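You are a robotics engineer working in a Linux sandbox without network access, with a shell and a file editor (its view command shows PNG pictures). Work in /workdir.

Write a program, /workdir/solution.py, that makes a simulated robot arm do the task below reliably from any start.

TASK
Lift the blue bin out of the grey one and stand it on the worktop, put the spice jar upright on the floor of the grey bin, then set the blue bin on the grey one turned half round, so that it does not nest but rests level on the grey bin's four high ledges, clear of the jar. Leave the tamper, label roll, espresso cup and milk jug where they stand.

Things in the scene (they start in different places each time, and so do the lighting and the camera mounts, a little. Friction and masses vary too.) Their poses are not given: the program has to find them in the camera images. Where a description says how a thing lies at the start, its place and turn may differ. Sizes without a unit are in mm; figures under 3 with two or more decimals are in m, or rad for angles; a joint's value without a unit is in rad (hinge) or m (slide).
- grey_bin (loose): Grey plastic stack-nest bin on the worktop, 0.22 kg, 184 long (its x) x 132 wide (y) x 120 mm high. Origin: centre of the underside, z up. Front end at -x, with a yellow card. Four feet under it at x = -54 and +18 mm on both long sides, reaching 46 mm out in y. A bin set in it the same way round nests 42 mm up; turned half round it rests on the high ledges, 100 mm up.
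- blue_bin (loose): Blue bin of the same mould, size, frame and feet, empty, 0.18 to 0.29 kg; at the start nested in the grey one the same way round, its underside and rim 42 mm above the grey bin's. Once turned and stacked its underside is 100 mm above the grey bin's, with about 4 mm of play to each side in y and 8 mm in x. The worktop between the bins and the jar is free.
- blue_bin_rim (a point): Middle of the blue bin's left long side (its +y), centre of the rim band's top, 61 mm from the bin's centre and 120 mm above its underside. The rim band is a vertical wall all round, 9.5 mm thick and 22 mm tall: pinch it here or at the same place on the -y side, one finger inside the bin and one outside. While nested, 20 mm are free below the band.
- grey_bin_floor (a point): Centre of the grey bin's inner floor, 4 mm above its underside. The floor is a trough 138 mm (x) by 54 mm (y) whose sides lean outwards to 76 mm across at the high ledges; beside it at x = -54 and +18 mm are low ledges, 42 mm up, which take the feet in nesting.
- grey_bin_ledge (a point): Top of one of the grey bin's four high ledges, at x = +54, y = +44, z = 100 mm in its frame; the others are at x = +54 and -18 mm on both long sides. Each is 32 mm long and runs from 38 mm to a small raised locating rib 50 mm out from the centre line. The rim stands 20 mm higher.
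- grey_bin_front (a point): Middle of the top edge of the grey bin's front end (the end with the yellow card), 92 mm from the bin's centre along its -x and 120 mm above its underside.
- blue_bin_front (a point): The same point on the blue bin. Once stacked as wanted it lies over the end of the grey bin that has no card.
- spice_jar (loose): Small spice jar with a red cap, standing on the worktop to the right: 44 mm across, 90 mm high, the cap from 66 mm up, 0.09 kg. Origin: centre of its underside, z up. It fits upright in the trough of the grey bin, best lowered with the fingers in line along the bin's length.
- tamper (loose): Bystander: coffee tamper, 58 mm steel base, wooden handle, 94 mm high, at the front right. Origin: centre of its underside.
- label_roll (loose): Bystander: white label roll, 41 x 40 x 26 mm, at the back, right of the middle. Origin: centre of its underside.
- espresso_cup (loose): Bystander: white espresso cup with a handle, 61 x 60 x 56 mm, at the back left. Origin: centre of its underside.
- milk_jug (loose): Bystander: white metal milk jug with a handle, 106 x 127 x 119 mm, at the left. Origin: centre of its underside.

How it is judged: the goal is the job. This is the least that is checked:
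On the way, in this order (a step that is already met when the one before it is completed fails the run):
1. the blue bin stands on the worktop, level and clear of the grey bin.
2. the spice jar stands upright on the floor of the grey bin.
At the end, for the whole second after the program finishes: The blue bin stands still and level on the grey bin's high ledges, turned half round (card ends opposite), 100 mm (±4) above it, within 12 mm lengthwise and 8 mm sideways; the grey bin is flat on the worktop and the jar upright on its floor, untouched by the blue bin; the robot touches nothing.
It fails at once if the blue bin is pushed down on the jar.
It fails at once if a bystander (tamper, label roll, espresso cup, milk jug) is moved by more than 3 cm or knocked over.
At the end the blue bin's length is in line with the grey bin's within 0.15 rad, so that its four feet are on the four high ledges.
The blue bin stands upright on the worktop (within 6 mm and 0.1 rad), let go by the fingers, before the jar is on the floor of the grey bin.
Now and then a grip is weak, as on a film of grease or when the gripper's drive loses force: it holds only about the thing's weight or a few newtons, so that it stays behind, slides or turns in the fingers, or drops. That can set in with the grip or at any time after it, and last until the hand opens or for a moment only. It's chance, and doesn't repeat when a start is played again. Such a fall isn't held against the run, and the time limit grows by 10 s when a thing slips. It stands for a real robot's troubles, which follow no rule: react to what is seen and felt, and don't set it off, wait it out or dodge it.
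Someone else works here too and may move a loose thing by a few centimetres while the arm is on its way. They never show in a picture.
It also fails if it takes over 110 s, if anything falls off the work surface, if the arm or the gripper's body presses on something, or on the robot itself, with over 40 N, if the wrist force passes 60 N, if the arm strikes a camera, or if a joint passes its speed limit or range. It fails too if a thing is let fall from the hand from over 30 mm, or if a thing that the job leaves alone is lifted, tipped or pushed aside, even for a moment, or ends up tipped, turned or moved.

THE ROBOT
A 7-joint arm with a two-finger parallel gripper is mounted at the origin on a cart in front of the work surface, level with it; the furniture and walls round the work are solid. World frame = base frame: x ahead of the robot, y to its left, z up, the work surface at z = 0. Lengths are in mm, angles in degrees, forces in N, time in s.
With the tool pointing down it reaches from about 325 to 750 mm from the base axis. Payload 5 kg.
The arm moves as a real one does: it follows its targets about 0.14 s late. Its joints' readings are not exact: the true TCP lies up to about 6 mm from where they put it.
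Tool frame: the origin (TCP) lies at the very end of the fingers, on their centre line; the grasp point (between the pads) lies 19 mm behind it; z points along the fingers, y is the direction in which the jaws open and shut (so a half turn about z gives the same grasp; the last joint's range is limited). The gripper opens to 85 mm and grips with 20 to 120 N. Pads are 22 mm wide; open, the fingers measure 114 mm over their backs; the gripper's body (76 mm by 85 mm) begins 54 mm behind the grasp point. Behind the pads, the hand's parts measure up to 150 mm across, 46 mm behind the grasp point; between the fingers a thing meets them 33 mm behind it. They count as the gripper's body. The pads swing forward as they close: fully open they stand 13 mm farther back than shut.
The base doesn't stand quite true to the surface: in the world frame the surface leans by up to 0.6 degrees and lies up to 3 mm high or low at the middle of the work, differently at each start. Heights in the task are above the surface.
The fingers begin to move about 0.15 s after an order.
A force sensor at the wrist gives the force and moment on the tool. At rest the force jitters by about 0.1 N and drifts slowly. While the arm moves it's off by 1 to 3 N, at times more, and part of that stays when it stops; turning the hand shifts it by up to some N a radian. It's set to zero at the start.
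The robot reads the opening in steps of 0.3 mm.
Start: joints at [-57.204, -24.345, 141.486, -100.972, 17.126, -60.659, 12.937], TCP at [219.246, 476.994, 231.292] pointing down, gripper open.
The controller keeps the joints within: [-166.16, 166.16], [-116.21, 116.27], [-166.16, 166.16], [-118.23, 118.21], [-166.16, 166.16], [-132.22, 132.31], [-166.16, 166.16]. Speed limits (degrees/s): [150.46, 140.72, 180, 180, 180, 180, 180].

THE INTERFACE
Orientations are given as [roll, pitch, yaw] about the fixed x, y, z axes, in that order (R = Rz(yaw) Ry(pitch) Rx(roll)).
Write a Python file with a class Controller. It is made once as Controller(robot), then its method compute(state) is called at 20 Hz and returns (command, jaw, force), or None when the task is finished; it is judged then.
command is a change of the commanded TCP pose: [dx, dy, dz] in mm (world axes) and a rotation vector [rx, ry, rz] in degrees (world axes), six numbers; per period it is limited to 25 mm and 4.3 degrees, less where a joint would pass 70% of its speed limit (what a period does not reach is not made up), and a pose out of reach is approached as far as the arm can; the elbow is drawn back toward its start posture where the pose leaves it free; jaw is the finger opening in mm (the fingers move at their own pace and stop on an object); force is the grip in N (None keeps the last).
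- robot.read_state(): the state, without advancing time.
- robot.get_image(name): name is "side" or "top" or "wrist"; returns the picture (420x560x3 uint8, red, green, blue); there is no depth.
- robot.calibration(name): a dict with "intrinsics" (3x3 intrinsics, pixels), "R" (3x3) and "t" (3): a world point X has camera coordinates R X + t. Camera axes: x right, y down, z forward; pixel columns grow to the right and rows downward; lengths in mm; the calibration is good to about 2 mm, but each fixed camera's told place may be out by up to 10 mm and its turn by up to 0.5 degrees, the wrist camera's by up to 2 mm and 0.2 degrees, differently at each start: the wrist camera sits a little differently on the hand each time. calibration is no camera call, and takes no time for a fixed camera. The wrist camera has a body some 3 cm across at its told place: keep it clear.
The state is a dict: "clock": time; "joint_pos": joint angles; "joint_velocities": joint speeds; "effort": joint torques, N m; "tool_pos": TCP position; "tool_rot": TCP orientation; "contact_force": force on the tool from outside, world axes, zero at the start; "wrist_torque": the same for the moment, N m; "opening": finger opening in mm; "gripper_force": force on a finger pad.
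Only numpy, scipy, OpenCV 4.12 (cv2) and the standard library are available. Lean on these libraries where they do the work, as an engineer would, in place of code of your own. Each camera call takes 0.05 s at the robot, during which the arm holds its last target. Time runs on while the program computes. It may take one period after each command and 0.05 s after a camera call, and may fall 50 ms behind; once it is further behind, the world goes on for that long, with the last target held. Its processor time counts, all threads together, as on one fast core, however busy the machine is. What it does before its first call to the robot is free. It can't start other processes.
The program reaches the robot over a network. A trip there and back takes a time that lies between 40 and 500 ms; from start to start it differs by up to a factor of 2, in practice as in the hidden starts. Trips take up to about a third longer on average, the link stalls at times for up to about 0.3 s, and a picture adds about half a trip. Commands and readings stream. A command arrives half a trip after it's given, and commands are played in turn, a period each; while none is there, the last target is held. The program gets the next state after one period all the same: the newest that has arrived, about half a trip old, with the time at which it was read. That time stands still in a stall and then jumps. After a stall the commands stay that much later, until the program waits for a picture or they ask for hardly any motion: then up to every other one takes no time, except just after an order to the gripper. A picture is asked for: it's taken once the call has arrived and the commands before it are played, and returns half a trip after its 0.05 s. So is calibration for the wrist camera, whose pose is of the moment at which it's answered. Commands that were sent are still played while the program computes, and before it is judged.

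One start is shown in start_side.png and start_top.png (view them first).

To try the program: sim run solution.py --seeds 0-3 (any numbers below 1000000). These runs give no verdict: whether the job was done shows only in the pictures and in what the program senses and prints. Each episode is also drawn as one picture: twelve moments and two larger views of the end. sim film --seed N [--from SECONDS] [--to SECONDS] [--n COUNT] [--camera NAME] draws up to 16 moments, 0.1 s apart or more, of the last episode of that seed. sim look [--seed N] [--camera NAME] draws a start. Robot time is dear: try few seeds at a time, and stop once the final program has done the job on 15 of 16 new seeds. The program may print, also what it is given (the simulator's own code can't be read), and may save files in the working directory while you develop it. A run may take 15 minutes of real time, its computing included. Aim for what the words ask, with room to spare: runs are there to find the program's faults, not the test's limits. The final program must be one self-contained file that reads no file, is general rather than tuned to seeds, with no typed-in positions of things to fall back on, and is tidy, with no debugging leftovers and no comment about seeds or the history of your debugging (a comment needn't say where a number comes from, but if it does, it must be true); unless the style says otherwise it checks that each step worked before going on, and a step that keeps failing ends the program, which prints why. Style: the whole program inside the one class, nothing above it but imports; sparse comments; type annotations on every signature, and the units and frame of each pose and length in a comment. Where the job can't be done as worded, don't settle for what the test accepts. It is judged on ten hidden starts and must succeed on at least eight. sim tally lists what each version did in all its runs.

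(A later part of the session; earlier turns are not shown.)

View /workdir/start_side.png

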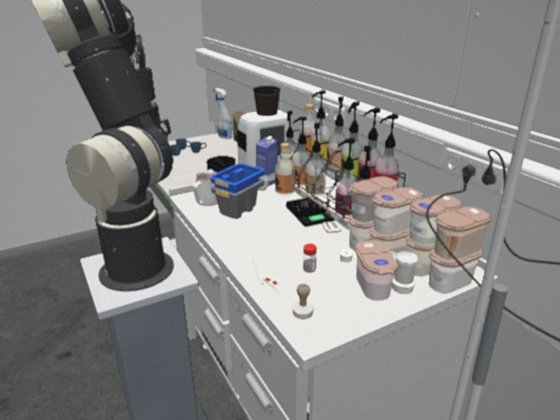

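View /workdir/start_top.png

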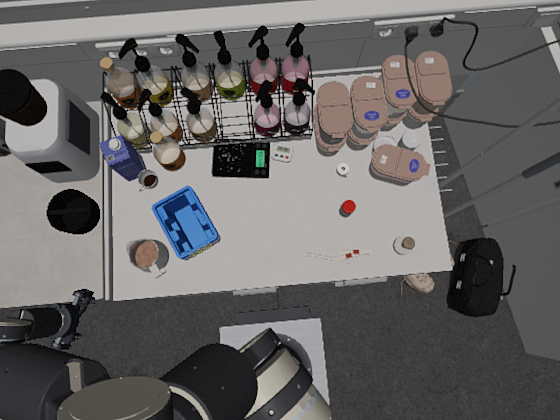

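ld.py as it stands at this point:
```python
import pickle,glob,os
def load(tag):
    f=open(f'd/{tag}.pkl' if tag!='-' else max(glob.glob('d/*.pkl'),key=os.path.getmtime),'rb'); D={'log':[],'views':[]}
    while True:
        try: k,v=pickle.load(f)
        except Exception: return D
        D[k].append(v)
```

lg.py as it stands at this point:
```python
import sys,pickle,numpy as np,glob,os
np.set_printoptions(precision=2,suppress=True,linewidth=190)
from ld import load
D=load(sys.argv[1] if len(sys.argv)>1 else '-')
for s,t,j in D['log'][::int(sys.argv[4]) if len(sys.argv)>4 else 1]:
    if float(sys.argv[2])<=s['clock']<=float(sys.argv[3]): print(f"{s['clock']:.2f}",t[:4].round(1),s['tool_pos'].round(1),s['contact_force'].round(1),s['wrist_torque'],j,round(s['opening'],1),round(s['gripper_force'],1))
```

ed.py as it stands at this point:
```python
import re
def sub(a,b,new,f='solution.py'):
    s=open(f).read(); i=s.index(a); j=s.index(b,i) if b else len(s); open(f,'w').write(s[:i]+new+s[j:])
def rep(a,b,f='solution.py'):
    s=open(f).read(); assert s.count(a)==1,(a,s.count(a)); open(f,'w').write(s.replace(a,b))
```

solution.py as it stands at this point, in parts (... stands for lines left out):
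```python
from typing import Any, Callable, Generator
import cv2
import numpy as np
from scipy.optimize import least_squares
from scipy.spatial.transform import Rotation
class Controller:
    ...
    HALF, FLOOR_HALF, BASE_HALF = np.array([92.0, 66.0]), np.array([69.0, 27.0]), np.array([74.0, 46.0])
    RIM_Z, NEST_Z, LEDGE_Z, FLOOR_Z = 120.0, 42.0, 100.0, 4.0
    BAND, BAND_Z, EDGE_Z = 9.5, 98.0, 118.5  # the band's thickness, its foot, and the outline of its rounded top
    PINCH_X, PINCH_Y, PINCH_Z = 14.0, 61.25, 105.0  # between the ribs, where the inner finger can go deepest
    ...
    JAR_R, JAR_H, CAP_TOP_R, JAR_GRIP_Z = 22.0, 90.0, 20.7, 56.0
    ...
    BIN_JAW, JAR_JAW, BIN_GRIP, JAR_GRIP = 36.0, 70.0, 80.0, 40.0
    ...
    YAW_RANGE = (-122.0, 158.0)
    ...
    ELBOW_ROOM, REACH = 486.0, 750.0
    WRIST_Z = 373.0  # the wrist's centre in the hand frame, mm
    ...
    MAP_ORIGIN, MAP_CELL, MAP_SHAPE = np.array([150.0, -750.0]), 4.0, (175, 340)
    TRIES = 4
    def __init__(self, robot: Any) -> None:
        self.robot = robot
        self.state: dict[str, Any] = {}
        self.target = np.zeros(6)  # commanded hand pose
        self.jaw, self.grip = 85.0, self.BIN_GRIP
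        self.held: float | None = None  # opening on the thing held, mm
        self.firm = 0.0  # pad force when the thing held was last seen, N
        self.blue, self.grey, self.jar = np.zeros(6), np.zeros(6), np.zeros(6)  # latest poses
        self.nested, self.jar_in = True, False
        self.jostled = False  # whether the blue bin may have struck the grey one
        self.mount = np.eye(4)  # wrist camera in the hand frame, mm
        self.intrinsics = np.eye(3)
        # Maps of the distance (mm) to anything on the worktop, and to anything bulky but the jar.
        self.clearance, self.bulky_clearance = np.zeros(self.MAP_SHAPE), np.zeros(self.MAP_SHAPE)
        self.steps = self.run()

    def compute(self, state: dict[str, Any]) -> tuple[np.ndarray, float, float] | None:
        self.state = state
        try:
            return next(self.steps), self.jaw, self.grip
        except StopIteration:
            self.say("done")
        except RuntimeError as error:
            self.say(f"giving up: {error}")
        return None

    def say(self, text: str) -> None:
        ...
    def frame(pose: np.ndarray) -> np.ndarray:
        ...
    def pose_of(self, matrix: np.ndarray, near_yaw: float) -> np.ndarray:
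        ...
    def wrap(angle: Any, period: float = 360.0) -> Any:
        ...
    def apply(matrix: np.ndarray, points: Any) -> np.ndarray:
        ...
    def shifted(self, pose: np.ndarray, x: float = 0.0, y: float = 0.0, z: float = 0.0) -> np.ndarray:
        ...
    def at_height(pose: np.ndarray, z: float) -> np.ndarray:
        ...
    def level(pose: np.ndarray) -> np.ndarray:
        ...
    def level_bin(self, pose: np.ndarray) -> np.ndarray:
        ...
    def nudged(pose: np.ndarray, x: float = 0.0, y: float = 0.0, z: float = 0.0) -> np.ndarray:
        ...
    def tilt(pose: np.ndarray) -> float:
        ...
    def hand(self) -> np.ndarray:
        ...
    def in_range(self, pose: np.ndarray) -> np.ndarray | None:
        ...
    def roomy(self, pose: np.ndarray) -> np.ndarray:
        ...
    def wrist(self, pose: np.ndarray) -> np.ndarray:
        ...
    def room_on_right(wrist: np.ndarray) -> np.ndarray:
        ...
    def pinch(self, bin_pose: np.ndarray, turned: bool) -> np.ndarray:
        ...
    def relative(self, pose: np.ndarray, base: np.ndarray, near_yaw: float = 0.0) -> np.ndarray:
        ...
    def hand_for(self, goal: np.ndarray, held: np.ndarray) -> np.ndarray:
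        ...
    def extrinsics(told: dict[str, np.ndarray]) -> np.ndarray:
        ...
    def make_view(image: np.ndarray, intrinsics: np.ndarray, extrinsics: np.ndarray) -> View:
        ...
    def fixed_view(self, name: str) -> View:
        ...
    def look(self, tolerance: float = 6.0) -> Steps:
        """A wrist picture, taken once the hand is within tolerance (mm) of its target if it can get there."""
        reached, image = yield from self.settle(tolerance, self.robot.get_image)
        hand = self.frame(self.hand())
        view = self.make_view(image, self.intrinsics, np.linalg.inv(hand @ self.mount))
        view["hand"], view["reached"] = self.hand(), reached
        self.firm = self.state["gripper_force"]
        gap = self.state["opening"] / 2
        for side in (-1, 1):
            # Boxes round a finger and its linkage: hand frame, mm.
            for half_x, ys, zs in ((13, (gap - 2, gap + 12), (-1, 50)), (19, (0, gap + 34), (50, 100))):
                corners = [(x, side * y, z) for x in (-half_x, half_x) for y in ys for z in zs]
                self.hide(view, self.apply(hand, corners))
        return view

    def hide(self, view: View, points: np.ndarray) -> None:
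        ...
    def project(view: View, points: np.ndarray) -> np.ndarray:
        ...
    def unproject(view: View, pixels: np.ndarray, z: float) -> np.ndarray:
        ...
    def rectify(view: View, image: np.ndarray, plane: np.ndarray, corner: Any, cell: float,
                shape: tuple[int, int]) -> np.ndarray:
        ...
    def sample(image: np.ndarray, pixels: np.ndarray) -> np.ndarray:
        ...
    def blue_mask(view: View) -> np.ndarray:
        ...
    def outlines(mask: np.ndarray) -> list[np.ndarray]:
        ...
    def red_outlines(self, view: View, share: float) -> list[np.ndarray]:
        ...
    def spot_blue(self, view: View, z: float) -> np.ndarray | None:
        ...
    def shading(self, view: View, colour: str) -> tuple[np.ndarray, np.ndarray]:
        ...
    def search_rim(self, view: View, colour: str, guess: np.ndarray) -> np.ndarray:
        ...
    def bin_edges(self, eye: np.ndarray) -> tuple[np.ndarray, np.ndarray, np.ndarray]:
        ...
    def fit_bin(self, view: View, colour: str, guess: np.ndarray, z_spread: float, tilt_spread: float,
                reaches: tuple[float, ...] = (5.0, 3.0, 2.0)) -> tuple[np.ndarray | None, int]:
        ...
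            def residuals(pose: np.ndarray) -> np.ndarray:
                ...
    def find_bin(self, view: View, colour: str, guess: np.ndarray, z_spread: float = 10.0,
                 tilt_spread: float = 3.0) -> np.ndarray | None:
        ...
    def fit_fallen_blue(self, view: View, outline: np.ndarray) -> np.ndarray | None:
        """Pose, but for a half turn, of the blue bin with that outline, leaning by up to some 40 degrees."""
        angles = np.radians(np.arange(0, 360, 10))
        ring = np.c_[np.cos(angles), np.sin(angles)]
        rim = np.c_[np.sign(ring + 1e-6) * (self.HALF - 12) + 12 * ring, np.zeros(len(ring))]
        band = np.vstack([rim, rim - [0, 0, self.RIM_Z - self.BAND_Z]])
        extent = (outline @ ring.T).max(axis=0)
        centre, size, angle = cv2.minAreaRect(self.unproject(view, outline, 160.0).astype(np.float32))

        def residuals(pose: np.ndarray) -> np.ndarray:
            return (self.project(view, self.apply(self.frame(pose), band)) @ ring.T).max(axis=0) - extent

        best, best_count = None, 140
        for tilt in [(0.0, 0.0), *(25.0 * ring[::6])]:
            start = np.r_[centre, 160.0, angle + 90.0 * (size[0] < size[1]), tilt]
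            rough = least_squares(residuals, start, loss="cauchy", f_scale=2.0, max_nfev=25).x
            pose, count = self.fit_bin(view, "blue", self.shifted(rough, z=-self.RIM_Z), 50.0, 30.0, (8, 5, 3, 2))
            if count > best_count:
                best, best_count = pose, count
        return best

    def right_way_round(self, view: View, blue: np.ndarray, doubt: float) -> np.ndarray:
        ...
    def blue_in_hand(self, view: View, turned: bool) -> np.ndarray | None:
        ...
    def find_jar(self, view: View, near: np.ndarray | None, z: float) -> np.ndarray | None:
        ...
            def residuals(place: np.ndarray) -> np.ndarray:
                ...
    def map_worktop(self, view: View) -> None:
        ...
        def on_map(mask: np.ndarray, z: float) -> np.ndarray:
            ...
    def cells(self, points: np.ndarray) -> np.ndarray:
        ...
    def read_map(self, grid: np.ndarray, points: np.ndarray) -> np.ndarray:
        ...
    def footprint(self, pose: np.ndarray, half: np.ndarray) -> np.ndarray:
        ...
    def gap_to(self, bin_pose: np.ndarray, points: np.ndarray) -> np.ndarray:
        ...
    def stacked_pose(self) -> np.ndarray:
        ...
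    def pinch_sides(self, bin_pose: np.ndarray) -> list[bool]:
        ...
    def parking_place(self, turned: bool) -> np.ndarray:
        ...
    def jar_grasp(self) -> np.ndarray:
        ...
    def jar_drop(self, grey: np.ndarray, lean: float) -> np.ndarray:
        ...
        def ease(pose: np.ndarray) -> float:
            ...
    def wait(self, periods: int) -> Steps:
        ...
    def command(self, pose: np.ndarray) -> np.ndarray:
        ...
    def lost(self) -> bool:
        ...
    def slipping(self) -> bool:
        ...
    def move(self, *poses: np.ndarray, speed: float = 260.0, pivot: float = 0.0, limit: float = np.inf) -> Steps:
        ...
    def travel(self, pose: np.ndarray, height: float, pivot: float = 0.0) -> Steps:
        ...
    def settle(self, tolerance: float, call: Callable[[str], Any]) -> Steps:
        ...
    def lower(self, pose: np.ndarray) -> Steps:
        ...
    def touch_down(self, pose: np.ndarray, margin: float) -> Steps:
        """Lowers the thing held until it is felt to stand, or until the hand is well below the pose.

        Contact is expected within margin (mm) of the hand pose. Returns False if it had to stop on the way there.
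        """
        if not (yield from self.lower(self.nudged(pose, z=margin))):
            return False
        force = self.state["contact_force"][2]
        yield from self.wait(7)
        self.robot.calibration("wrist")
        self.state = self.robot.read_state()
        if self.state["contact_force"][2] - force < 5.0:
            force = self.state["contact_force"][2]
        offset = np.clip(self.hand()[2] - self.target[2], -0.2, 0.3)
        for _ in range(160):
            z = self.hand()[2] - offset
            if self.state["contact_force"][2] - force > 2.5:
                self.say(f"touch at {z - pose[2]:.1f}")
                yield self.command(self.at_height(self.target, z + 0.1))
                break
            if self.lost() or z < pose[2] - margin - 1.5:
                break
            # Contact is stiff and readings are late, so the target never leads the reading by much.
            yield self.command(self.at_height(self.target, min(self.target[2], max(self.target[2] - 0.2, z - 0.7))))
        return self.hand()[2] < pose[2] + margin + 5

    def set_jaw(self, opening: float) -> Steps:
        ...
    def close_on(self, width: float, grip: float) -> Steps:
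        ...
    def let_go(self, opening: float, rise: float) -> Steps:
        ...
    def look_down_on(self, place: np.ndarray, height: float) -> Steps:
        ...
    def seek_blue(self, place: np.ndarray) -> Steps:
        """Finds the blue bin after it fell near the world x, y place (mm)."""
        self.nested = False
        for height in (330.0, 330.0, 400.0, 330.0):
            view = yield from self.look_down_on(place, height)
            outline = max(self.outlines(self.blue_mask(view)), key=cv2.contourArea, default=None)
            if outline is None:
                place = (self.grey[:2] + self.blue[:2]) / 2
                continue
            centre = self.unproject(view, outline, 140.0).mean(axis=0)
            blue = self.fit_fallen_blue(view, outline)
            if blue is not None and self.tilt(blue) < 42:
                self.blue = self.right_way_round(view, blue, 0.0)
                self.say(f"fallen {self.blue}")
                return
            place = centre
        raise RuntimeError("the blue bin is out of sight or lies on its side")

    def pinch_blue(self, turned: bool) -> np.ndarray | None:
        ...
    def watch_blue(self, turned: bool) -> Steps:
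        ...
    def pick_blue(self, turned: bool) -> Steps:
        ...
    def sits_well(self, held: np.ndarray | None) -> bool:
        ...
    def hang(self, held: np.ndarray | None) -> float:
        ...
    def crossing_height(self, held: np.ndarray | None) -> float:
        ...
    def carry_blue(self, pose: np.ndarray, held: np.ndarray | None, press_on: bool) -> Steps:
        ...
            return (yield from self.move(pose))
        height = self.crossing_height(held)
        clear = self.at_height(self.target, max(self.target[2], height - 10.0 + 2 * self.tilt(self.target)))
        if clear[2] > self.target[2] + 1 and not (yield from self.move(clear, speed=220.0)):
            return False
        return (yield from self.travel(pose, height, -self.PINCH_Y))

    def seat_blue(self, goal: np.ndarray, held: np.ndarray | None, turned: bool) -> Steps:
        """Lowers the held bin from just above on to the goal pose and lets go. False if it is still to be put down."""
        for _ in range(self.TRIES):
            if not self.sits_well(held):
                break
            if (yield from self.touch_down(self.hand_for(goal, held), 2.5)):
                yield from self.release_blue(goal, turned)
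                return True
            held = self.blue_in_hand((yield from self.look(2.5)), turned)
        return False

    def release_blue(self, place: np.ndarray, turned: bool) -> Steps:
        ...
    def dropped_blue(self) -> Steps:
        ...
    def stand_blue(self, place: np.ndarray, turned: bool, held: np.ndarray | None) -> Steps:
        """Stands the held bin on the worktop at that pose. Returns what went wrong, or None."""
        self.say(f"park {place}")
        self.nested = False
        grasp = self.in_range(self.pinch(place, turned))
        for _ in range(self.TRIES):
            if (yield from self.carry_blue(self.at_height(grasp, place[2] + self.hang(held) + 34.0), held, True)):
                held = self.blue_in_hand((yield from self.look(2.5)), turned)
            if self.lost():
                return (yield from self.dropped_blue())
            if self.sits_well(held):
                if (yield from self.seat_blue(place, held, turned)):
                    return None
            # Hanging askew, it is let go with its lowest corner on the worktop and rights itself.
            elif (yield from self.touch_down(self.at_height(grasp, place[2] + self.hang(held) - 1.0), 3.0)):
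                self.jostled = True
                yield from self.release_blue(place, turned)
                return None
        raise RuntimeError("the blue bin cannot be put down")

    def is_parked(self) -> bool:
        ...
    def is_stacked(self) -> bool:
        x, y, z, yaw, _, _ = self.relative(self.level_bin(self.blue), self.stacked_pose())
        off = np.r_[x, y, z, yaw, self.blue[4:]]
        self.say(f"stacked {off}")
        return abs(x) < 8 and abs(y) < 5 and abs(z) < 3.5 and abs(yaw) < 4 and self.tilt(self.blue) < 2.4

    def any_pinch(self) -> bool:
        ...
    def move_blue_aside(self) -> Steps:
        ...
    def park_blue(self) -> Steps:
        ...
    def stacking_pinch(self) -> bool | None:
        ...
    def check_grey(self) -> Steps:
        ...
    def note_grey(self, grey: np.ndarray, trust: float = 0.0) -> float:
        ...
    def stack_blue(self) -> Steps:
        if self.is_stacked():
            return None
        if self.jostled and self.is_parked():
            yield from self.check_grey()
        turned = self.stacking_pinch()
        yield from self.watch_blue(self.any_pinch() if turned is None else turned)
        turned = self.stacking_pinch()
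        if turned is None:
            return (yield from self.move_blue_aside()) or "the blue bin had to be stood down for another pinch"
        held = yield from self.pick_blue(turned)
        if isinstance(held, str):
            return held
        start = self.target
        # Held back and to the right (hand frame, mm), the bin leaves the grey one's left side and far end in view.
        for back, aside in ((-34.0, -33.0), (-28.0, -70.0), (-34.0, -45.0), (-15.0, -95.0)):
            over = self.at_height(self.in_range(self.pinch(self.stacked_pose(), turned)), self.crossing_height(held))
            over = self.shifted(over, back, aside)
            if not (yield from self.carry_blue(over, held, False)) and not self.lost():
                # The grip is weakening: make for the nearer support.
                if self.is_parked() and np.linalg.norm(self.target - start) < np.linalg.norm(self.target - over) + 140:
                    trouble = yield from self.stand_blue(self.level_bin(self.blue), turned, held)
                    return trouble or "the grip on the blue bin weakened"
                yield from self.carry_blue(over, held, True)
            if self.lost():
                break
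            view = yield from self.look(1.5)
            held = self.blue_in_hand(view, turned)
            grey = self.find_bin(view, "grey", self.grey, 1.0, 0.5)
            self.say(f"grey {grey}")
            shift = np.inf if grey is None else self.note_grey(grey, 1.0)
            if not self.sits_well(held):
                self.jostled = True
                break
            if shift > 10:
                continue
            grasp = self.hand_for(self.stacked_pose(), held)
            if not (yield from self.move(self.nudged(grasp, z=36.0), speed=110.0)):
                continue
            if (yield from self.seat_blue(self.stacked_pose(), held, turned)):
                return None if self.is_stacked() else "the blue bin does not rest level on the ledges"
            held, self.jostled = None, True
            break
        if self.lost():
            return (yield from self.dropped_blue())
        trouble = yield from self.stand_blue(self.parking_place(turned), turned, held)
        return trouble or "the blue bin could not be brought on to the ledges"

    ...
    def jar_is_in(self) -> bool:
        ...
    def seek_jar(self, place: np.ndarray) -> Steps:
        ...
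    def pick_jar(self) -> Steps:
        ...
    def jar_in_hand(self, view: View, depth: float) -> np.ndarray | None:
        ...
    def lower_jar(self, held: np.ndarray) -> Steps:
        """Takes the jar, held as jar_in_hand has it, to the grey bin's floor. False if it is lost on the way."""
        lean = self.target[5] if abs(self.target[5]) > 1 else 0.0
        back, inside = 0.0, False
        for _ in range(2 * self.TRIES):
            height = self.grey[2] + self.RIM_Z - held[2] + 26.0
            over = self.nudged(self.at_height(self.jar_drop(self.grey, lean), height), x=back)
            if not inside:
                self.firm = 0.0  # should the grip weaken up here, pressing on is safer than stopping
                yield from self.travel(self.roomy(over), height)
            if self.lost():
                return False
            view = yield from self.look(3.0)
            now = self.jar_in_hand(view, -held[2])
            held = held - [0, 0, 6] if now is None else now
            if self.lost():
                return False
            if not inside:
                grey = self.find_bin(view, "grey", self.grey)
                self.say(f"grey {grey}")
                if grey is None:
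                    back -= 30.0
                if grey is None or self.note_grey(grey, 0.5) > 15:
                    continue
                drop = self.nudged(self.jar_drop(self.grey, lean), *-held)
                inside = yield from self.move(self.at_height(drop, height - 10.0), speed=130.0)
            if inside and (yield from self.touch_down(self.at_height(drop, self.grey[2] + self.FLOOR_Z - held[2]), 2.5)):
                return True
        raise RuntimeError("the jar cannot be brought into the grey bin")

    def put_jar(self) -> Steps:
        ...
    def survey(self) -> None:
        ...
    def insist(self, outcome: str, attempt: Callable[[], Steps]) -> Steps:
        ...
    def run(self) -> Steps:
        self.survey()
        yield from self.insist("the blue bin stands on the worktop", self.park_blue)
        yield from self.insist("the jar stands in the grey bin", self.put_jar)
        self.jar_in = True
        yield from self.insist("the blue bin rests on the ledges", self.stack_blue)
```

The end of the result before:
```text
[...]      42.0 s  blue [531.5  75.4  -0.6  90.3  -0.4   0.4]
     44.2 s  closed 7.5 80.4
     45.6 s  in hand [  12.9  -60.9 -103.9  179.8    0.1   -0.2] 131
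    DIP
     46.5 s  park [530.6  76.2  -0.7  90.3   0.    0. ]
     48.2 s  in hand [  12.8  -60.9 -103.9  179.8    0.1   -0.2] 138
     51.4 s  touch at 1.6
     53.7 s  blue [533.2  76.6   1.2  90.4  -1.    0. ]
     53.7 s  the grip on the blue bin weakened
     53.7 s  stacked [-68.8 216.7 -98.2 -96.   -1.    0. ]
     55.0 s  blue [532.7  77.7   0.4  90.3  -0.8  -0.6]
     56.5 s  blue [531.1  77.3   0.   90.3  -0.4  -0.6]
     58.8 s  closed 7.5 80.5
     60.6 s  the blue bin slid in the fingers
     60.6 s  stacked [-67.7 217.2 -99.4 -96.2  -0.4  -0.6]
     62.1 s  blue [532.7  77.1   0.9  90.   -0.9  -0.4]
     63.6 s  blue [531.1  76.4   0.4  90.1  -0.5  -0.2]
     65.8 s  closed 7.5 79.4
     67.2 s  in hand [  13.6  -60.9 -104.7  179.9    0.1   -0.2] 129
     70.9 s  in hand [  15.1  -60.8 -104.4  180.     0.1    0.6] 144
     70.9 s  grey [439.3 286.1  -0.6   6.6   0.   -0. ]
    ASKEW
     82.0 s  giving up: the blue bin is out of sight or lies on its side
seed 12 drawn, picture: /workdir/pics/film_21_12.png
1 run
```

```bash
cd /workdir; python3 - <<'E'
from ld import load
import cv2,numpy as np
D=load('1939600_50')
ims=[v['image'][...,::-1] for v in D['views'][-4:]]
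cv2.imwrite('m.png',np.vstack([np.hstack(ims[i:i+2]) for i in (0,2)]))
for s,t,j in D['log']:
    if abs(s['contact_force'][2])>14: print(round(s['clock'],2),t[2].round(1),s['tool_pos'][2].round(1),s['contact_force'].round(),j)
E
python3 lg.py 1939600_50 12.3 14.8 3
```

View /workdir/m.png

```text
14.32 104.6 104.2 [-8.  1. 25.] 36.0
14.37 104.6 104.1 [-11.   3.  50.] 36.0
14.42 104.6 104.1 [-10.   2.  46.] 36.0
14.47 104.6 104.1 [-8.  0. 27.] 36.0
14.48 104.6 104.2 [-7.  0. 23.] 36.0
22.49 55.9 56.7 [-1.  0. 15.] 0.0
12.38 [469.3  93.7 113.8  90.3] [469.5  95.7 132.8] [ 0.2 -0.4 -2.1] [0.07 0.1  0.02] 0.0 7.5 78.5
12.51 [469.3  93.7 113.2  90.3] [469.3  94.6 123.3] [ 0.1  0.3 -1.7] [0.07 0.11 0.01] 0.0 7.5 78.5
12.68 [469.3  93.7 110.5  90.3] [468.3  91.8 113. ] [-0.4  0.1 -3. ] [0.02 0.11 0.  ] 0.0 7.5 78.5
12.81 [469.3  93.7 106.9  90.3] [468.8  92.6 112.5] [-0.6  0.2 -1.7] [ 0.04  0.11 -0.01] 0.0 7.5 78.5
12.97 [469.3  93.7 105.   90.3] [470.   94.8 113.8] [ 0.1 -0.  -2.4] [0.05 0.09 0.  ] 0.0 7.5 78.5
13.12 [469.3  93.7 104.8  90.3] [469.9  94.9 110.6] [-0.6  0.5 -2.3] [0.07 0.09 0.01] 0.0 7.5 78.5
13.28 [469.3  93.7 104.8  90.3] [469.2  93.6 106.2] [-0.3 -0.3 -0.5] [0.05 0.04 0.01] 0.0 7.5 78.8
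13.42 [469.3  93.7 104.8  90.3] [469.   93.3 104.5] [-2.7  1.1  7.5] [ 0.2  -0.03  0.05] 0.0 7.5 80.1
13.81 [469.3  93.7 104.2  90.3] [469.5  93.8 104.9] [-1.7 -1.   4.2] [-0.2  -0.08 -0.07] 0.0 7.5 79.4
13.97 [469.3  93.7 103.8  90.3] [469.4  94.  104.7] [ 0.2 -1.5  3.2] [-0.25 -0.44 -0.12] 0.0 7.5 79.3
14.12 [469.3  93.7 103.8  90.3] [469.2  93.9 104.8] [-0.1  0.5  3.2] [ 0.06 -0.32  0.01] 0.0 7.5 79.3
14.28 [469.3  93.7 104.6  90.3] [469.3  93.6 104.4] [-4.1  0.3 13.4] [0.08 0.26 0.02] 36.0 7.5 80.8
14.42 [469.3  93.7 104.6  90.3] [469.2  93.6 104.1] [-10.5   2.2  46.5] [ 0.31  1.45 -0.03] 36.0 7.5 85.7
14.53 [469.3  93.7 104.6  90.3] [469.4  93.6 104.3] [-3.  -0.8 11.4] [-0.18  0.13 -0.  ] 36.0 7.5 80.5
14.72 [469.3  93.7 104.6  90.3] [469.2  93.6 104.6] [-0.2  0.1  0.1] [0.02 0.01 0.01] 36.0 23.2 0.0
```

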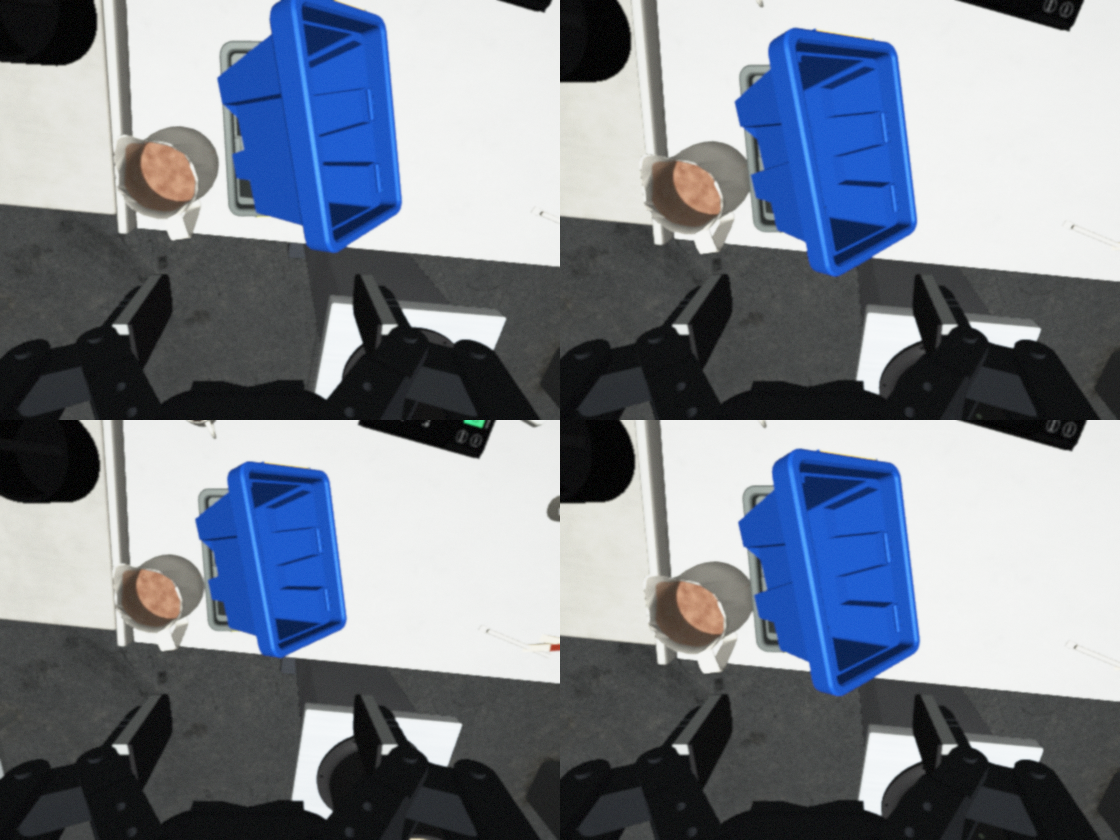

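```bash
cd /workdir; python3 - <<'E'
from ed import *
import re
rep('''        force = self.state["contact_force"][2]
        yield from self.wait(7)
        self.robot.calibration("wrist")
        self.state = self.robot.read_state()
        if self.state["contact_force"][2] - force < 5.0:
            force = self.state["contact_force"][2]
''','''        yield from self.wait(7)
        self.robot.calibration("wrist")  # returns once all commands are played
        self.state = self.robot.read_state()
        force = min(self.state["contact_force"][2], self.load + 0.5)
''')
rep("z - 0.7)","z - 0.6)")
rep('''        self.firm = self.state["gripper_force"]
        gap''','''        self.firm, self.load = self.state["gripper_force"], self.state["contact_force"][2]
        gap''')
rep("self.firm = 0.0  # pad force when the thing held was last seen, N","self.firm, self.load = 0.0, 0.0  # pad force and upward wrist force at the last picture, N")
rep('''held: np.ndarray | None, turned: bool) -> Steps:
        """Lowers the held bin from just above on to the goal pose and lets go. False if it is still to be put down."""''','''held: np.ndarray | None, turned: bool, margin: float) -> Steps:
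        """Lowers the held bin on to the goal pose, known to margin (mm) in height, and lets go. False if it did not."""''')
rep("self.hand_for(goal, held), 2.5)","self.hand_for(goal, held), margin)")
rep("self.seat_blue(place, held, turned)","self.seat_blue(place, held, turned, 5.0)")
rep("self.seat_blue(self.stacked_pose(), held, turned)","self.seat_blue(self.stacked_pose(), held, turned, 3.0)")
rep("self.hang(held) - 1.0), 3.0)","self.hang(held)), 5.0)")
rep("- held[2]), 2.5))","- held[2]), 3.0))")
rep("self.tilt(blue) < 42","self.tilt(blue) < 30")
rep("leaning by up to some 40 degrees","which may lean but not lie on its side")
s=open('solution.py').read()
s=re.sub(r'^ *self\.say\(f"(blue|grey|jar|in hand|closed|off|park|touch|stacked|fallen)\b.*\n','',s,flags=re.M)
open('solution.py','w').write(s)
rep('''        x, y, z, yaw, _, _ = self.relative(self.level_bin(self.blue), self.stacked_pose())
        off = np.r_[x, y, z, yaw, self.blue[4:]]
''','''        x, y, z, yaw = self.relative(self.level_bin(self.blue), self.stacked_pose())[:4]
''')
rep('''self.stack_blue)
''','''self.stack_blue)
        x, y, z, yaw = self.relative(self.level_bin(self.blue), self.grey, 180.0)[:4]
        self.say(f"seen in the grey bin's frame: x {x:.1f}, y {y:.1f}, z {z:.1f} mm, turned {yaw:.1f} degrees")
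''')
rep('''            self.say("done")
''','''            pass
''')
E
cat solution.py; awk 'length>120{print FILENAME": "FNR": "length}' solution.py; python3 -m pyflakes solution.py
```

```text
from typing import Any, Callable, Generator

import cv2
import numpy as np
from scipy.optimize import least_squares
from scipy.spatial.transform import Rotation


class Controller:
    """Parks the blue bin, puts the jar in the grey bin and stacks the blue bin on it, turned half round.

    Lengths are in mm, angles in degrees, forces in N, times in s. A pose is [x, y, z, yaw, tilt_x, tilt_y]
    in the world frame: turned by yaw about z, then by the rotation vector (tilt_x, tilt_y, 0) in its own axes.
    The hand frame is the tool frame flipped about its x: origin at the TCP, x to the camera, z up the arm.
    """

    Steps = Generator[np.ndarray, None, Any]
    View = dict[str, Any]

    # Bin frame, mm.
    HALF, FLOOR_HALF, BASE_HALF = np.array([92.0, 66.0]), np.array([69.0, 27.0]), np.array([74.0, 46.0])
    RIM_Z, NEST_Z, LEDGE_Z, FLOOR_Z = 120.0, 42.0, 100.0, 4.0
    BAND, BAND_Z, EDGE_Z = 9.5, 98.0, 118.5  # the band's thickness, its foot, and the outline of its rounded top
    PINCH_X, PINCH_Y, PINCH_Z = 14.0, 61.25, 105.0  # between the ribs, where the inner finger can go deepest
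    # Jar frame, mm.
    JAR_R, JAR_H, CAP_TOP_R, JAR_GRIP_Z = 22.0, 90.0, 20.7, 56.0
    # Jaw openings, mm, and grips, N.
    BIN_JAW, JAR_JAW, BIN_GRIP, JAR_GRIP = 36.0, 70.0, 80.0, 40.0
    # Hand yaw less the TCP's bearing from the base, degrees, that keeps the last joint in range.
    YAW_RANGE = (-122.0, 158.0)
    # TCP distances from the base, mm: nearer than ELBOW_ROOM the elbow may be at its limit.
    ELBOW_ROOM, REACH = 486.0, 750.0
    WRIST_Z = 373.0  # the wrist's centre in the hand frame, mm
    # Obstacle map: world x, y of cell (0, 0), mm; cell size, mm; rows (x) and columns (y).
    MAP_ORIGIN, MAP_CELL, MAP_SHAPE = np.array([150.0, -750.0]), 4.0, (175, 340)
    TRIES = 4

    def __init__(self, robot: Any) -> None:
        self.robot = robot
        self.state: dict[str, Any] = {}
        self.target = np.zeros(6)  # commanded hand pose
        self.jaw, self.grip = 85.0, self.BIN_GRIP
        self.held: float | None = None  # opening on the thing held, mm
        self.firm, self.load = 0.0, 0.0  # pad force and upward wrist force at the last picture, N
        self.blue, self.grey, self.jar = np.zeros(6), np.zeros(6), np.zeros(6)  # latest poses
        self.nested, self.jar_in = True, False
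        self.jostled = False  # whether the blue bin may have struck the grey one
        self.mount = np.eye(4)  # wrist camera in the hand frame, mm
        self.intrinsics = np.eye(3)
        # Maps of the distance (mm) to anything on the worktop, and to anything bulky but the jar.
        self.clearance, self.bulky_clearance = np.zeros(self.MAP_SHAPE), np.zeros(self.MAP_SHAPE)
        self.steps = self.run()

    def compute(self, state: dict[str, Any]) -> tuple[np.ndarray, float, float] | None:
        self.state = state
        try:
            return next(self.steps), self.jaw, self.grip
        except StopIteration:
            pass
        except RuntimeError as error:
            self.say(f"giving up: {error}")
        return None

    def say(self, text: str) -> None:
        print(f"{self.state['clock']:5.1f} s  {text}")

    # Geometry

    @staticmethod
    def frame(pose: np.ndarray) -> np.ndarray:
        """The 4x4 transform of a pose."""
        c, s = np.cos(np.radians(pose[3])), np.sin(np.radians(pose[3]))
        matrix = np.eye(4)
        matrix[:3, :3] = [[c, -s, 0], [s, c, 0], [0, 0, 1]] @ cv2.Rodrigues(np.radians([pose[4], pose[5], 0.0]))[0]
        matrix[:3, 3] = pose[:3]
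        return matrix

    def pose_of(self, matrix: np.ndarray, near_yaw: float) -> np.ndarray:
        """The pose of a 4x4 transform, its yaw within half a turn of near_yaw."""
        up = matrix[:3, 2]
        axis = np.array([-up[1], up[0], 0.0])
        sine = np.linalg.norm(axis)
        tilt = axis * np.arctan2(sine, up[2]) / max(sine, 1e-12)
        flat = cv2.Rodrigues(-tilt)[0] @ matrix[:3, :3]
        yaw = near_yaw + self.wrap(np.degrees(np.arctan2(flat[1, 0], flat[0, 0])) - near_yaw)
        return np.r_[matrix[:3, 3], yaw, np.degrees(tilt @ flat)[:2]]

    @staticmethod
    def wrap(angle: Any, period: float = 360.0) -> Any:
        return (angle + period / 2) % period - period / 2

    @staticmethod
    def apply(matrix: np.ndarray, points: Any) -> np.ndarray:
        return np.asarray(points, float) @ matrix[:3, :3].T + matrix[:3, 3]

    def shifted(self, pose: np.ndarray, x: float = 0.0, y: float = 0.0, z: float = 0.0) -> np.ndarray:
        """The pose moved along its own axes, mm."""
        return np.r_[self.apply(self.frame(pose), [x, y, z]), pose[3:]]

    @staticmethod
    def at_height(pose: np.ndarray, z: float) -> np.ndarray:
        """The pose at world height z, mm."""
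        return np.r_[pose[:2], z, pose[3:]]

    @staticmethod
    def level(pose: np.ndarray) -> np.ndarray:
        return np.r_[pose[:4], 0.0, 0.0]

    def level_bin(self, pose: np.ndarray) -> np.ndarray:
        """A bin's pose levelled about its rim, which is what the pictures place best."""
        return self.shifted(self.level(self.shifted(pose, z=self.RIM_Z)), z=-self.RIM_Z)

    @staticmethod
    def nudged(pose: np.ndarray, x: float = 0.0, y: float = 0.0, z: float = 0.0) -> np.ndarray:
        """The pose moved level along its own heading (x) and to its left (y), and straight up (z), mm."""
        c, s = np.cos(np.radians(pose[3])), np.sin(np.radians(pose[3]))
        return pose + [c * x - s * y, s * x + c * y, z, 0, 0, 0]

    @staticmethod
    def tilt(pose: np.ndarray) -> float:
        return float(np.hypot(pose[4], pose[5]))

    def hand(self) -> np.ndarray:
        """The hand pose as last read."""
        matrix = np.eye(4)
        matrix[:3, :3] = Rotation.from_euler("xyz", self.state["tool_rot"], degrees=True).as_matrix() * [1, -1, -1]
        matrix[:3, 3] = self.state["tool_pos"]
        return self.pose_of(matrix, self.target[3])

    def in_range(self, pose: np.ndarray) -> np.ndarray | None:
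        """The hand pose with its yaw unwound into the wrist's range, or None if it has no such yaw."""
        bearing = np.degrees(np.arctan2(pose[1], pose[0]))
        middle = bearing + np.mean(self.YAW_RANGE)
        yaw = middle + self.wrap(pose[3] - middle)
        return np.r_[pose[:3], yaw, pose[4:]] if self.YAW_RANGE[0] <= yaw - bearing <= self.YAW_RANGE[1] else None

    def roomy(self, pose: np.ndarray) -> np.ndarray:
        """The hand pose, raised by up to 60 mm where that keeps the elbow off its limit."""
        needed = 10.0 + np.sqrt(max(self.ELBOW_ROOM ** 2 - np.sum(self.wrist(pose) ** 2), 0.0))
        return self.at_height(pose, np.clip(needed, pose[2], pose[2] + 60.0))

    def wrist(self, pose: np.ndarray) -> np.ndarray:
        """World x, y (mm) of the wrist's centre."""
        return self.shifted(pose, z=self.WRIST_Z)[:2]

    @staticmethod
    def room_on_right(wrist: np.ndarray) -> np.ndarray:
        """How much farther right (mm) the wrist's centre (world x, y, mm) may go before the first joint's limit."""
        return wrist[..., 1] + 335.0 - 0.3 * np.maximum(wrist[..., 0] - 490.0, 0.0)

    def pinch(self, bin_pose: np.ndarray, turned: bool) -> np.ndarray:
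        """The hand pose on the rim with the bin to the hand's right; turned: the camera is over the card end."""
        matrix = self.frame(bin_pose) @ self.frame(np.array([self.PINCH_X, 0, 0, 180.0 * turned, 0, 0]))
        return self.shifted(self.pose_of(matrix, 0.0), 0.0, self.PINCH_Y, self.PINCH_Z)

    def relative(self, pose: np.ndarray, base: np.ndarray, near_yaw: float = 0.0) -> np.ndarray:
        """The pose in the frame of the base pose."""
        return self.pose_of(np.linalg.inv(self.frame(base)) @ self.frame(pose), near_yaw)

    def hand_for(self, goal: np.ndarray, held: np.ndarray) -> np.ndarray:
        """The hand pose that brings a thing held at that pose (hand frame) to the goal (world)."""
        return self.pose_of(self.frame(goal) @ np.linalg.inv(self.frame(held)), self.target[3])

    # Pictures

    @staticmethod
    def extrinsics(told: dict[str, np.ndarray]) -> np.ndarray:
        return np.vstack([np.c_[told["R"], told["t"]], [0, 0, 0, 1]])

    @staticmethod
    def make_view(image: np.ndarray, intrinsics: np.ndarray, extrinsics: np.ndarray) -> View:
        """P projects world mm to pixels, eye is the camera's place (world, mm), open marks what is not hidden."""
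        return {"image": image.astype(np.float32), "P": intrinsics @ extrinsics[:3],
                "eye": np.linalg.inv(extrinsics)[:3, 3], "open": np.ones(image.shape[:2], np.uint8)}

    def fixed_view(self, name: str) -> View:
        told = self.robot.calibration(name)
        return self.make_view(self.robot.get_image(name), told["intrinsics"], self.extrinsics(told))

    def look(self, tolerance: float = 6.0) -> Steps:
        """A wrist picture, taken once the hand is within tolerance (mm) of its target if it can get there."""
        reached, image = yield from self.settle(tolerance, self.robot.get_image)
        hand = self.frame(self.hand())
        view = self.make_view(image, self.intrinsics, np.linalg.inv(hand @ self.mount))
        view["hand"], view["reached"] = self.hand(), reached
        self.firm, self.load = self.state["gripper_force"], self.state["contact_force"][2]
        gap = self.state["opening"] / 2
        for side in (-1, 1):
            # Boxes round a finger and its linkage: hand frame, mm.
            for half_x, ys, zs in ((13, (gap - 2, gap + 12), (-1, 50)), (19, (0, gap + 34), (50, 100))):
                corners = [(x, side * y, z) for x in (-half_x, half_x) for y in ys for z in zs]
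                self.hide(view, self.apply(hand, corners))
        return view

    def hide(self, view: View, points: np.ndarray) -> None:
        cv2.fillConvexPoly(view["open"], cv2.convexHull(self.project(view, points).astype(np.int32)), 0)

    @staticmethod
    def project(view: View, points: np.ndarray) -> np.ndarray:
        pixels = points @ view["P"][:, :3].T + view["P"][:, 3]
        return pixels[..., :2] / np.maximum(pixels[..., 2:], 1.0)

    @staticmethod
    def unproject(view: View, pixels: np.ndarray, z: float) -> np.ndarray:
        """World x, y (mm) where the pixels' rays meet the height z (mm)."""
        homography = view["P"] @ np.array([[1, 0, 0], [0, 1, 0], [0, 0, z], [0, 0, 1.0]])
        return cv2.perspectiveTransform(np.reshape(pixels, (-1, 1, 2)).astype(float), np.linalg.inv(homography))[:, 0]

    @staticmethod
    def rectify(view: View, image: np.ndarray, plane: np.ndarray, corner: Any, cell: float,
                shape: tuple[int, int]) -> np.ndarray:
        """The image on the xy plane of a frame: rows along x, columns along y, from corner (mm) in cells (mm)."""
        grid = np.array([[0, cell, corner[0]], [cell, 0, corner[1]], [0, 0, 0], [0, 0, 1.0]])
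        return cv2.warpPerspective(image, view["P"] @ plane @ grid, shape[::-1],
                                   flags=cv2.INTER_LINEAR | cv2.WARP_INVERSE_MAP)

    @staticmethod
    def sample(image: np.ndarray, pixels: np.ndarray) -> np.ndarray:
        return cv2.remap(image, pixels.astype(np.float32), None, cv2.INTER_LINEAR)

    @staticmethod
    def blue_mask(view: View) -> np.ndarray:
        red, green, blue = cv2.split(cv2.GaussianBlur(view["image"], (3, 3), 0))
        return ((blue - red > 0.3 * blue + 6) & (green - red > 0.2 * (blue - red)) & (blue > green)).astype(np.uint8)

    @staticmethod
    def outlines(mask: np.ndarray) -> list[np.ndarray]:
        mask = cv2.morphologyEx(mask.astype(np.uint8), cv2.MORPH_OPEN, np.ones((3, 3), np.uint8))
        contours = cv2.findContours(mask, cv2.RETR_EXTERNAL, cv2.CHAIN_APPROX_NONE)[0]
        return [contour[:, 0] for contour in contours if len(contour) >= 16]

    def red_outlines(self, view: View, share: float) -> list[np.ndarray]:
        """Outlines of red patches, each cut at that share of its own full redness."""
        red, green, blue = cv2.split(view["image"])
        redness = cv2.GaussianBlur(red - np.maximum(green, blue) - np.abs(green - blue), (3, 3), 0.6)
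        found = []
        for rough in self.outlines((redness > 20) & (redness > 0.25 * red)):
            patch = cv2.fillPoly(np.zeros(redness.shape, np.uint8), [rough], 1) > 0
            full = np.percentile(redness[patch], 80)
            parts = self.outlines(patch & (redness > share * full))
            if full > 40 and parts:
                found.append(max(parts, key=len))
        return found

    # Finding the bins

    def spot_blue(self, view: View, z: float) -> np.ndarray | None:
        """Rough pose of the blue bin from its outline, taking its underside to be at height z (mm)."""
        best, best_error = None, 70.0
        for blob in self.outlines(self.blue_mask(view)):
            centre, size, angle = cv2.minAreaRect(self.unproject(view, blob, z + self.RIM_Z).astype(np.float32))
            error = abs(max(size) - 2 * self.HALF[0]) + abs(min(size) - 2 * self.HALF[1])
            if error < best_error:
                yaw = self.wrap(angle + 90.0 * (size[0] < size[1]), 180.0)
                best, best_error = np.r_[centre, z, yaw, 0.0, 0.0], error
        return best

    def shading(self, view: View, colour: str) -> tuple[np.ndarray, np.ndarray]:
        """An image in which that bin's rim is bright, and the mask of where it may be used."""
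        red, green, blue = cv2.split(view["image"])
        if colour == "blue":
            return blue - red, view["open"]
        covered = cv2.dilate(self.blue_mask(view), np.ones((5, 5), np.uint8))
        return (red + green + blue) / 3, view["open"] & (1 - covered)

    def search_rim(self, view: View, colour: str, guess: np.ndarray) -> np.ndarray:
        """The bin pose within 70 mm and 24 degrees of the guess whose rim lies best on the picture's edges."""
        shade, usable = self.shading(view, colour)
        shade = cv2.GaussianBlur(shade, (0, 0), 1.0)
        usable = usable.astype(np.float32)
        cell, reach = 2.0, 35
        half = np.round(self.HALF / cell).astype(int)
        band = round(self.BAND / cell)
        shape = tuple(int(n) for n in 2 * (half + reach) + 1)
        best, best_score = guess, -np.inf
        for turn in np.arange(-24.0, 25.0, 3.0):
            pose = guess + [0, 0, 0, turn, 0, 0]
            plane = self.frame(self.shifted(pose, z=self.RIM_Z))
            flat, seen = (self.rectify(view, image, plane, -(half + reach) * cell, cell, shape)
                          for image in (shade, usable))
            seen = cv2.erode(seen, np.ones((3, 3), np.uint8))
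            score = np.zeros((2 * reach + 1, 2 * reach + 1), np.float32)
            for axis in (0, 1):
                slope = np.gradient(flat, axis=axis)
                slope *= seen / (np.abs(slope) + 8.0)
                length = int(2 * half[1 - axis] - 12 + 1)
                box = (length, 1) if axis == 0 else (1, length)
                signed, strength = (cv2.boxFilter(image, -1, box, normalize=False) for image in (slope, np.abs(slope)))
< truncated lines 289-818 >
...  held = self.blue_in_hand((yield from self.look(2.5)), turned)
        return False

    def release_blue(self, place: np.ndarray, turned: bool) -> Steps:
        self.blue = place
        yield from self.set_jaw(self.BIN_JAW)
        yield from self.watch_blue(turned)

    def dropped_blue(self) -> Steps:
        self.jostled = True
        yield from self.seek_blue(self.shifted(self.hand(), y=-self.PINCH_Y)[:2])
        return "the blue bin slipped out of the fingers"

    def stand_blue(self, place: np.ndarray, turned: bool, held: np.ndarray | None) -> Steps:
        """Stands the held bin on the worktop at that pose. Returns what went wrong, or None."""
        self.nested = False
        grasp = self.in_range(self.pinch(place, turned))
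        for _ in range(self.TRIES):
            if (yield from self.carry_blue(self.at_height(grasp, place[2] + self.hang(held) + 34.0), held, True)):
                held = self.blue_in_hand((yield from self.look(2.5)), turned)
            if self.lost():
                return (yield from self.dropped_blue())
            if self.sits_well(held):
                if (yield from self.seat_blue(place, held, turned, 5.0)):
                    return None
            # Hanging askew, it is let go with its lowest corner on the worktop and rights itself.
            elif (yield from self.touch_down(self.at_height(grasp, place[2] + self.hang(held)), 5.0)):
                self.jostled = True
                yield from self.release_blue(place, turned)
                return None
        raise RuntimeError("the blue bin cannot be put down")

    def is_parked(self) -> bool:
        return (abs(self.blue[2] - self.grey[2]) < 10 and self.tilt(self.blue) < 3
                and self.gap_to(self.grey, self.footprint(self.blue, self.HALF)).min() > 12)

    def is_stacked(self) -> bool:
        x, y, z, yaw = self.relative(self.level_bin(self.blue), self.stacked_pose())[:4]
        return abs(x) < 8 and abs(y) < 5 and abs(z) < 3.5 and abs(yaw) < 4 and self.tilt(self.blue) < 2.4

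    def any_pinch(self) -> bool:
        ways = self.pinch_sides(self.blue)
        if not ways:
            raise RuntimeError("the hand cannot get at the blue bin's rim")
        return ways[0]

    def move_blue_aside(self) -> Steps:
        """Takes the blue bin, as just seen, to a free place. Returns what went wrong, or None."""
        turned = self.any_pinch()
        held = yield from self.pick_blue(turned)
        if isinstance(held, str):
            return held
        return (yield from self.stand_blue(self.parking_place(turned), turned, held))

    def park_blue(self) -> Steps:
        if self.jostled and self.is_parked():
            yield from self.check_grey()
        if self.is_parked():
            return None
        yield from self.watch_blue(self.any_pinch())
        trouble = yield from self.move_blue_aside()
        return trouble or (None if self.is_parked() else "the blue bin does not stand clear and level")

    def stacking_pinch(self) -> bool | None:
        """How to pinch the blue bin so as to take it straight on to the grey one, if that is to be done."""
        if self.jostled and not self.is_parked():
            return None
        ways = [turned for turned in self.pinch_sides(self.stacked_pose()) if turned in self.pinch_sides(self.blue)]
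        return ways[0] if ways else None

    def check_grey(self) -> Steps:
        """Finds the grey bin afresh and, once the jar is in it, makes sure that it still stands."""
        for _ in range(self.TRIES):
            view = yield from self.look_down_on(self.grey[:2], 260.0)
            grey = self.find_bin(view, "grey", self.grey)
            if grey is not None and self.note_grey(grey) < 30:
                break
        else:
            raise RuntimeError("the grey bin is not to be found")
        self.jostled = False
        if self.jar_in and self.find_jar(view, self.grey, self.grey[2] + self.FLOOR_Z) is None:
            raise RuntimeError("the jar has been knocked over in the grey bin")

    def note_grey(self, grey: np.ndarray, trust: float = 0.0) -> float:
        """Takes on a new sighting of the grey bin, its height with that weight. Returns how far it moved, mm."""
        grey = self.at_height(self.level_bin(grey), self.grey[2] + trust * (grey[2] - self.grey[2]))
        shift, self.grey = float(np.linalg.norm(grey[:2] - self.grey[:2])), grey
        return shift

    def stack_blue(self) -> Steps:
        if self.is_stacked():
            return None
        if self.jostled and self.is_parked():
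            yield from self.check_grey()
        turned = self.stacking_pinch()
        yield from self.watch_blue(self.any_pinch() if turned is None else turned)
        turned = self.stacking_pinch()
        if turned is None:
            return (yield from self.move_blue_aside()) or "the blue bin had to be stood down for another pinch"
        held = yield from self.pick_blue(turned)
        if isinstance(held, str):
            return held
        start = self.target
        # Held back and to the right (hand frame, mm), the bin leaves the grey one's left side and far end in view.
        for back, aside in ((-34.0, -33.0), (-28.0, -70.0), (-34.0, -45.0), (-15.0, -95.0)):
            over = self.at_height(self.in_range(self.pinch(self.stacked_pose(), turned)), self.crossing_height(held))
            over = self.shifted(over, back, aside)
            if not (yield from self.carry_blue(over, held, False)) and not self.lost():
                # The grip is weakening: make for the nearer support.
                if self.is_parked() and np.linalg.norm(self.target - start) < np.linalg.norm(self.target - over) + 140:
                    trouble = yield from self.stand_blue(self.level_bin(self.blue), turned, held)
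                    return trouble or "the grip on the blue bin weakened"
                yield from self.carry_blue(over, held, True)
            if self.lost():
                break
            view = yield from self.look(1.5)
            held = self.blue_in_hand(view, turned)
            grey = self.find_bin(view, "grey", self.grey, 1.0, 0.5)
            shift = np.inf if grey is None else self.note_grey(grey, 1.0)
            if not self.sits_well(held):
                self.jostled = True
                break
            if shift > 10:
                continue
            grasp = self.hand_for(self.stacked_pose(), held)
            if not (yield from self.move(self.nudged(grasp, z=36.0), speed=110.0)):
                continue
            if (yield from self.seat_blue(self.stacked_pose(), held, turned, 3.0)):
                return None if self.is_stacked() else "the blue bin does not rest level on the ledges"
            held, self.jostled = None, True
            break
        if self.lost():
            return (yield from self.dropped_blue())
        trouble = yield from self.stand_blue(self.parking_place(turned), turned, held)
        return trouble or "the blue bin could not be brought on to the ledges"

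    # The jar

    def jar_is_in(self) -> bool:
        x, y, z = self.relative(self.jar, self.grey)[:3]
        return abs(x) < self.FLOOR_HALF[0] - 15 and abs(y) < 10 and abs(z - self.FLOOR_Z) < 9

    def seek_jar(self, place: np.ndarray) -> Steps:
        """Finds the jar after it fell near the world x, y place (mm)."""
        for spot in (place, self.jar[:2], self.grey[:2]):
            view = yield from self.look_down_on(spot, 300.0)
            jar = self.find_jar(view, None, self.grey[2])
            if jar is not None and abs(jar[2] - self.grey[2]) < 14:
                self.jar = jar
                if self.jar_is_in() or self.gap_to(self.grey, jar[:2]) > 0:
                    return
        raise RuntimeError("the jar has fallen over or is out of sight")

    def pick_jar(self) -> Steps:
        """Grips the jar by its cap and lifts it a little. Returns its pose in the hand, or what went wrong."""
        self.jaw = self.JAR_JAW
        grasp = self.jar_grasp()
        yield from self.travel(self.nudged(grasp, x=-20.0, z=120.0), self.grey[2] + self.RIM_Z + 50.0)
        jar = self.find_jar((yield from self.look(12.0)), self.jar, self.blue[2])
        if jar is None:
            yield from self.seek_jar(self.jar[:2])
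            return "the jar is not where it was"
        shift, self.jar = jar - self.jar, jar
        grasp = self.jar_grasp() if np.linalg.norm(shift[:2]) > 15 else grasp + shift
        yield from self.travel(self.nudged(grasp, z=58.0), grasp[2] + 80.0)
        view = yield from self.look(2.5)
        jar = self.find_jar(view, self.jar, self.blue[2])
        if not view["reached"]:
            return "the hand does not reach the jar"
        if jar is None:
            return "the jar is not where it was"
        shift, self.jar = jar - self.jar, jar
        if np.linalg.norm(shift[:2]) > 8:
            return "the jar has moved"
        grasp = grasp + shift
        if not (yield from self.move(grasp, speed=80.0, limit=10.0)):
            yield from self.let_go(self.JAR_JAW, 58.0)
            return "the fingers met something at the jar"
        if not (yield from self.close_on(2 * self.JAR_R, self.JAR_GRIP)):
            yield from self.let_go(self.JAR_JAW, 58.0)
            return "no firm grip on the jar"
        lifted = yield from self.move(self.nudged(grasp, z=15.0), speed=80.0)
        depth = grasp[2] - jar[2]
        held = self.jar_in_hand((yield from self.look()), depth) if lifted else None
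        if self.lost() or held is None or abs(held[2] + depth) > 8 or self.firm < 0.7 * self.grip:
            self.held = None
            yield from self.move(self.at_height(grasp, min(self.target[2], grasp[2] + 11.0)))
            yield from self.let_go(self.JAR_JAW, 58.0)
            return "the jar slid in the fingers"
        return held

    def jar_in_hand(self, view: View, depth: float) -> np.ndarray | None:
        """The underside of the jar held about depth (mm) below the TCP, in the levelled hand frame, mm.

        The jar is then marked as hiding its part of the view.
        """
        jar = self.find_jar(view, view["hand"], view["hand"][2] - depth)
        if jar is None or np.linalg.norm(jar[:2] - view["hand"][:2]) > 15:
            return None
        box = [(x, y, z) for x in (-self.JAR_R, self.JAR_R) for y in (-self.JAR_R, self.JAR_R) for z in (0, self.JAR_H)]
        self.hide(view, self.apply(self.frame(np.r_[jar[:3], view["hand"][3], 0.0, 0.0]), box))
        held = self.relative(jar, self.level(view["hand"]))[:3]
        return held

    def lower_jar(self, held: np.ndarray) -> Steps:
        """Takes the jar, held as jar_in_hand has it, to the grey bin's floor. False if it is lost on the way."""
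        lean = self.target[5] if abs(self.target[5]) > 1 else 0.0
        back, inside = 0.0, False
        for _ in range(2 * self.TRIES):
            height = self.grey[2] + self.RIM_Z - held[2] + 26.0
            over = self.nudged(self.at_height(self.jar_drop(self.grey, lean), height), x=back)
            if not inside:
                self.firm = 0.0  # should the grip weaken up here, pressing on is safer than stopping
                yield from self.travel(self.roomy(over), height)
            if self.lost():
                return False
            view = yield from self.look(3.0)
            now = self.jar_in_hand(view, -held[2])
            held = held - [0, 0, 6] if now is None else now
            if self.lost():
                return False
            if not inside:
                grey = self.find_bin(view, "grey", self.grey)
                if grey is None:
                    back -= 30.0
                if grey is None or self.note_grey(grey, 0.5) > 15:
                    continue
                drop = self.nudged(self.jar_drop(self.grey, lean), *-held)
                inside = yield from self.move(self.at_height(drop, height - 10.0), speed=130.0)
            if inside and (yield from self.touch_down(self.at_height(drop, self.grey[2] + self.FLOOR_Z - held[2]), 3.0)):
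                return True
        raise RuntimeError("the jar cannot be brought into the grey bin")

    def put_jar(self) -> Steps:
        if self.jar_is_in():
            return None
        held = yield from self.pick_jar()
        if isinstance(held, str):
            return held
        if not (yield from self.lower_jar(held)):
            yield from self.seek_jar(self.hand()[:2])
            return "the jar slipped out of the fingers"
        yield from self.set_jaw(62.0)
        above = self.at_height(self.target, self.grey[2] + self.RIM_Z + 40.0)
        yield from self.move(above, self.roomy(self.nudged(self.level(above), x=-55.0, z=40.0)))
        view = yield from self.look(4.0)
        grey = self.find_bin(view, "grey", self.grey)
        jar = self.find_jar(view, self.grey, self.grey[2] + self.FLOOR_Z)
        if grey is not None:
            self.note_grey(grey)
        if jar is None:
            yield from self.seek_jar(self.grey[:2])
        else:
            self.jar = jar
        return None if self.jar_is_in() else "the jar does not stand on the grey bin's floor"

    # The job

    def survey(self) -> None:
        self.target = self.hand()
        told = self.robot.calibration("wrist")
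        self.state = self.robot.read_state()
        self.intrinsics = told["intrinsics"]
        self.mount = np.linalg.inv(self.extrinsics(told) @ self.frame(self.hand()))
        for _ in range(self.TRIES):
            view = self.fixed_view("top")
            blue, jar = self.spot_blue(view, self.NEST_Z), self.find_jar(view, None, 0.0)
            if blue is not None and jar is not None:
                self.blue, self.grey, self.jar = blue, self.at_height(blue, 0.0), self.at_height(jar, 0.0)
                self.map_worktop(view)
                return
        raise RuntimeError("the top camera does not show the blue bin and the jar")

    def insist(self, outcome: str, attempt: Callable[[], Steps]) -> Steps:
        """Repeats an attempt, which returns what went wrong or None, until it works."""
        for _ in range(self.TRIES + 2):
            trouble = yield from attempt()
            self.say(trouble or outcome)
            if trouble is None:
                return
        raise RuntimeError(f"still, after several tries, {trouble}")

    def run(self) -> Steps:
        self.survey()
        yield from self.insist("the blue bin stands on the worktop", self.park_blue)
        yield from self.insist("the jar stands in the grey bin", self.put_jar)
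        self.jar_in = True
        yield from self.insist("the blue bin rests on the ledges", self.stack_blue)
        x, y, z, yaw = self.relative(self.level_bin(self.blue), self.grey, 180.0)[:4]
        self.say(f"seen in the grey bin's frame: x {x:.1f}, y {y:.1f}, z {z:.1f} mm, turned {yaw:.1f} degrees")
solution.py: 1047: 121
```

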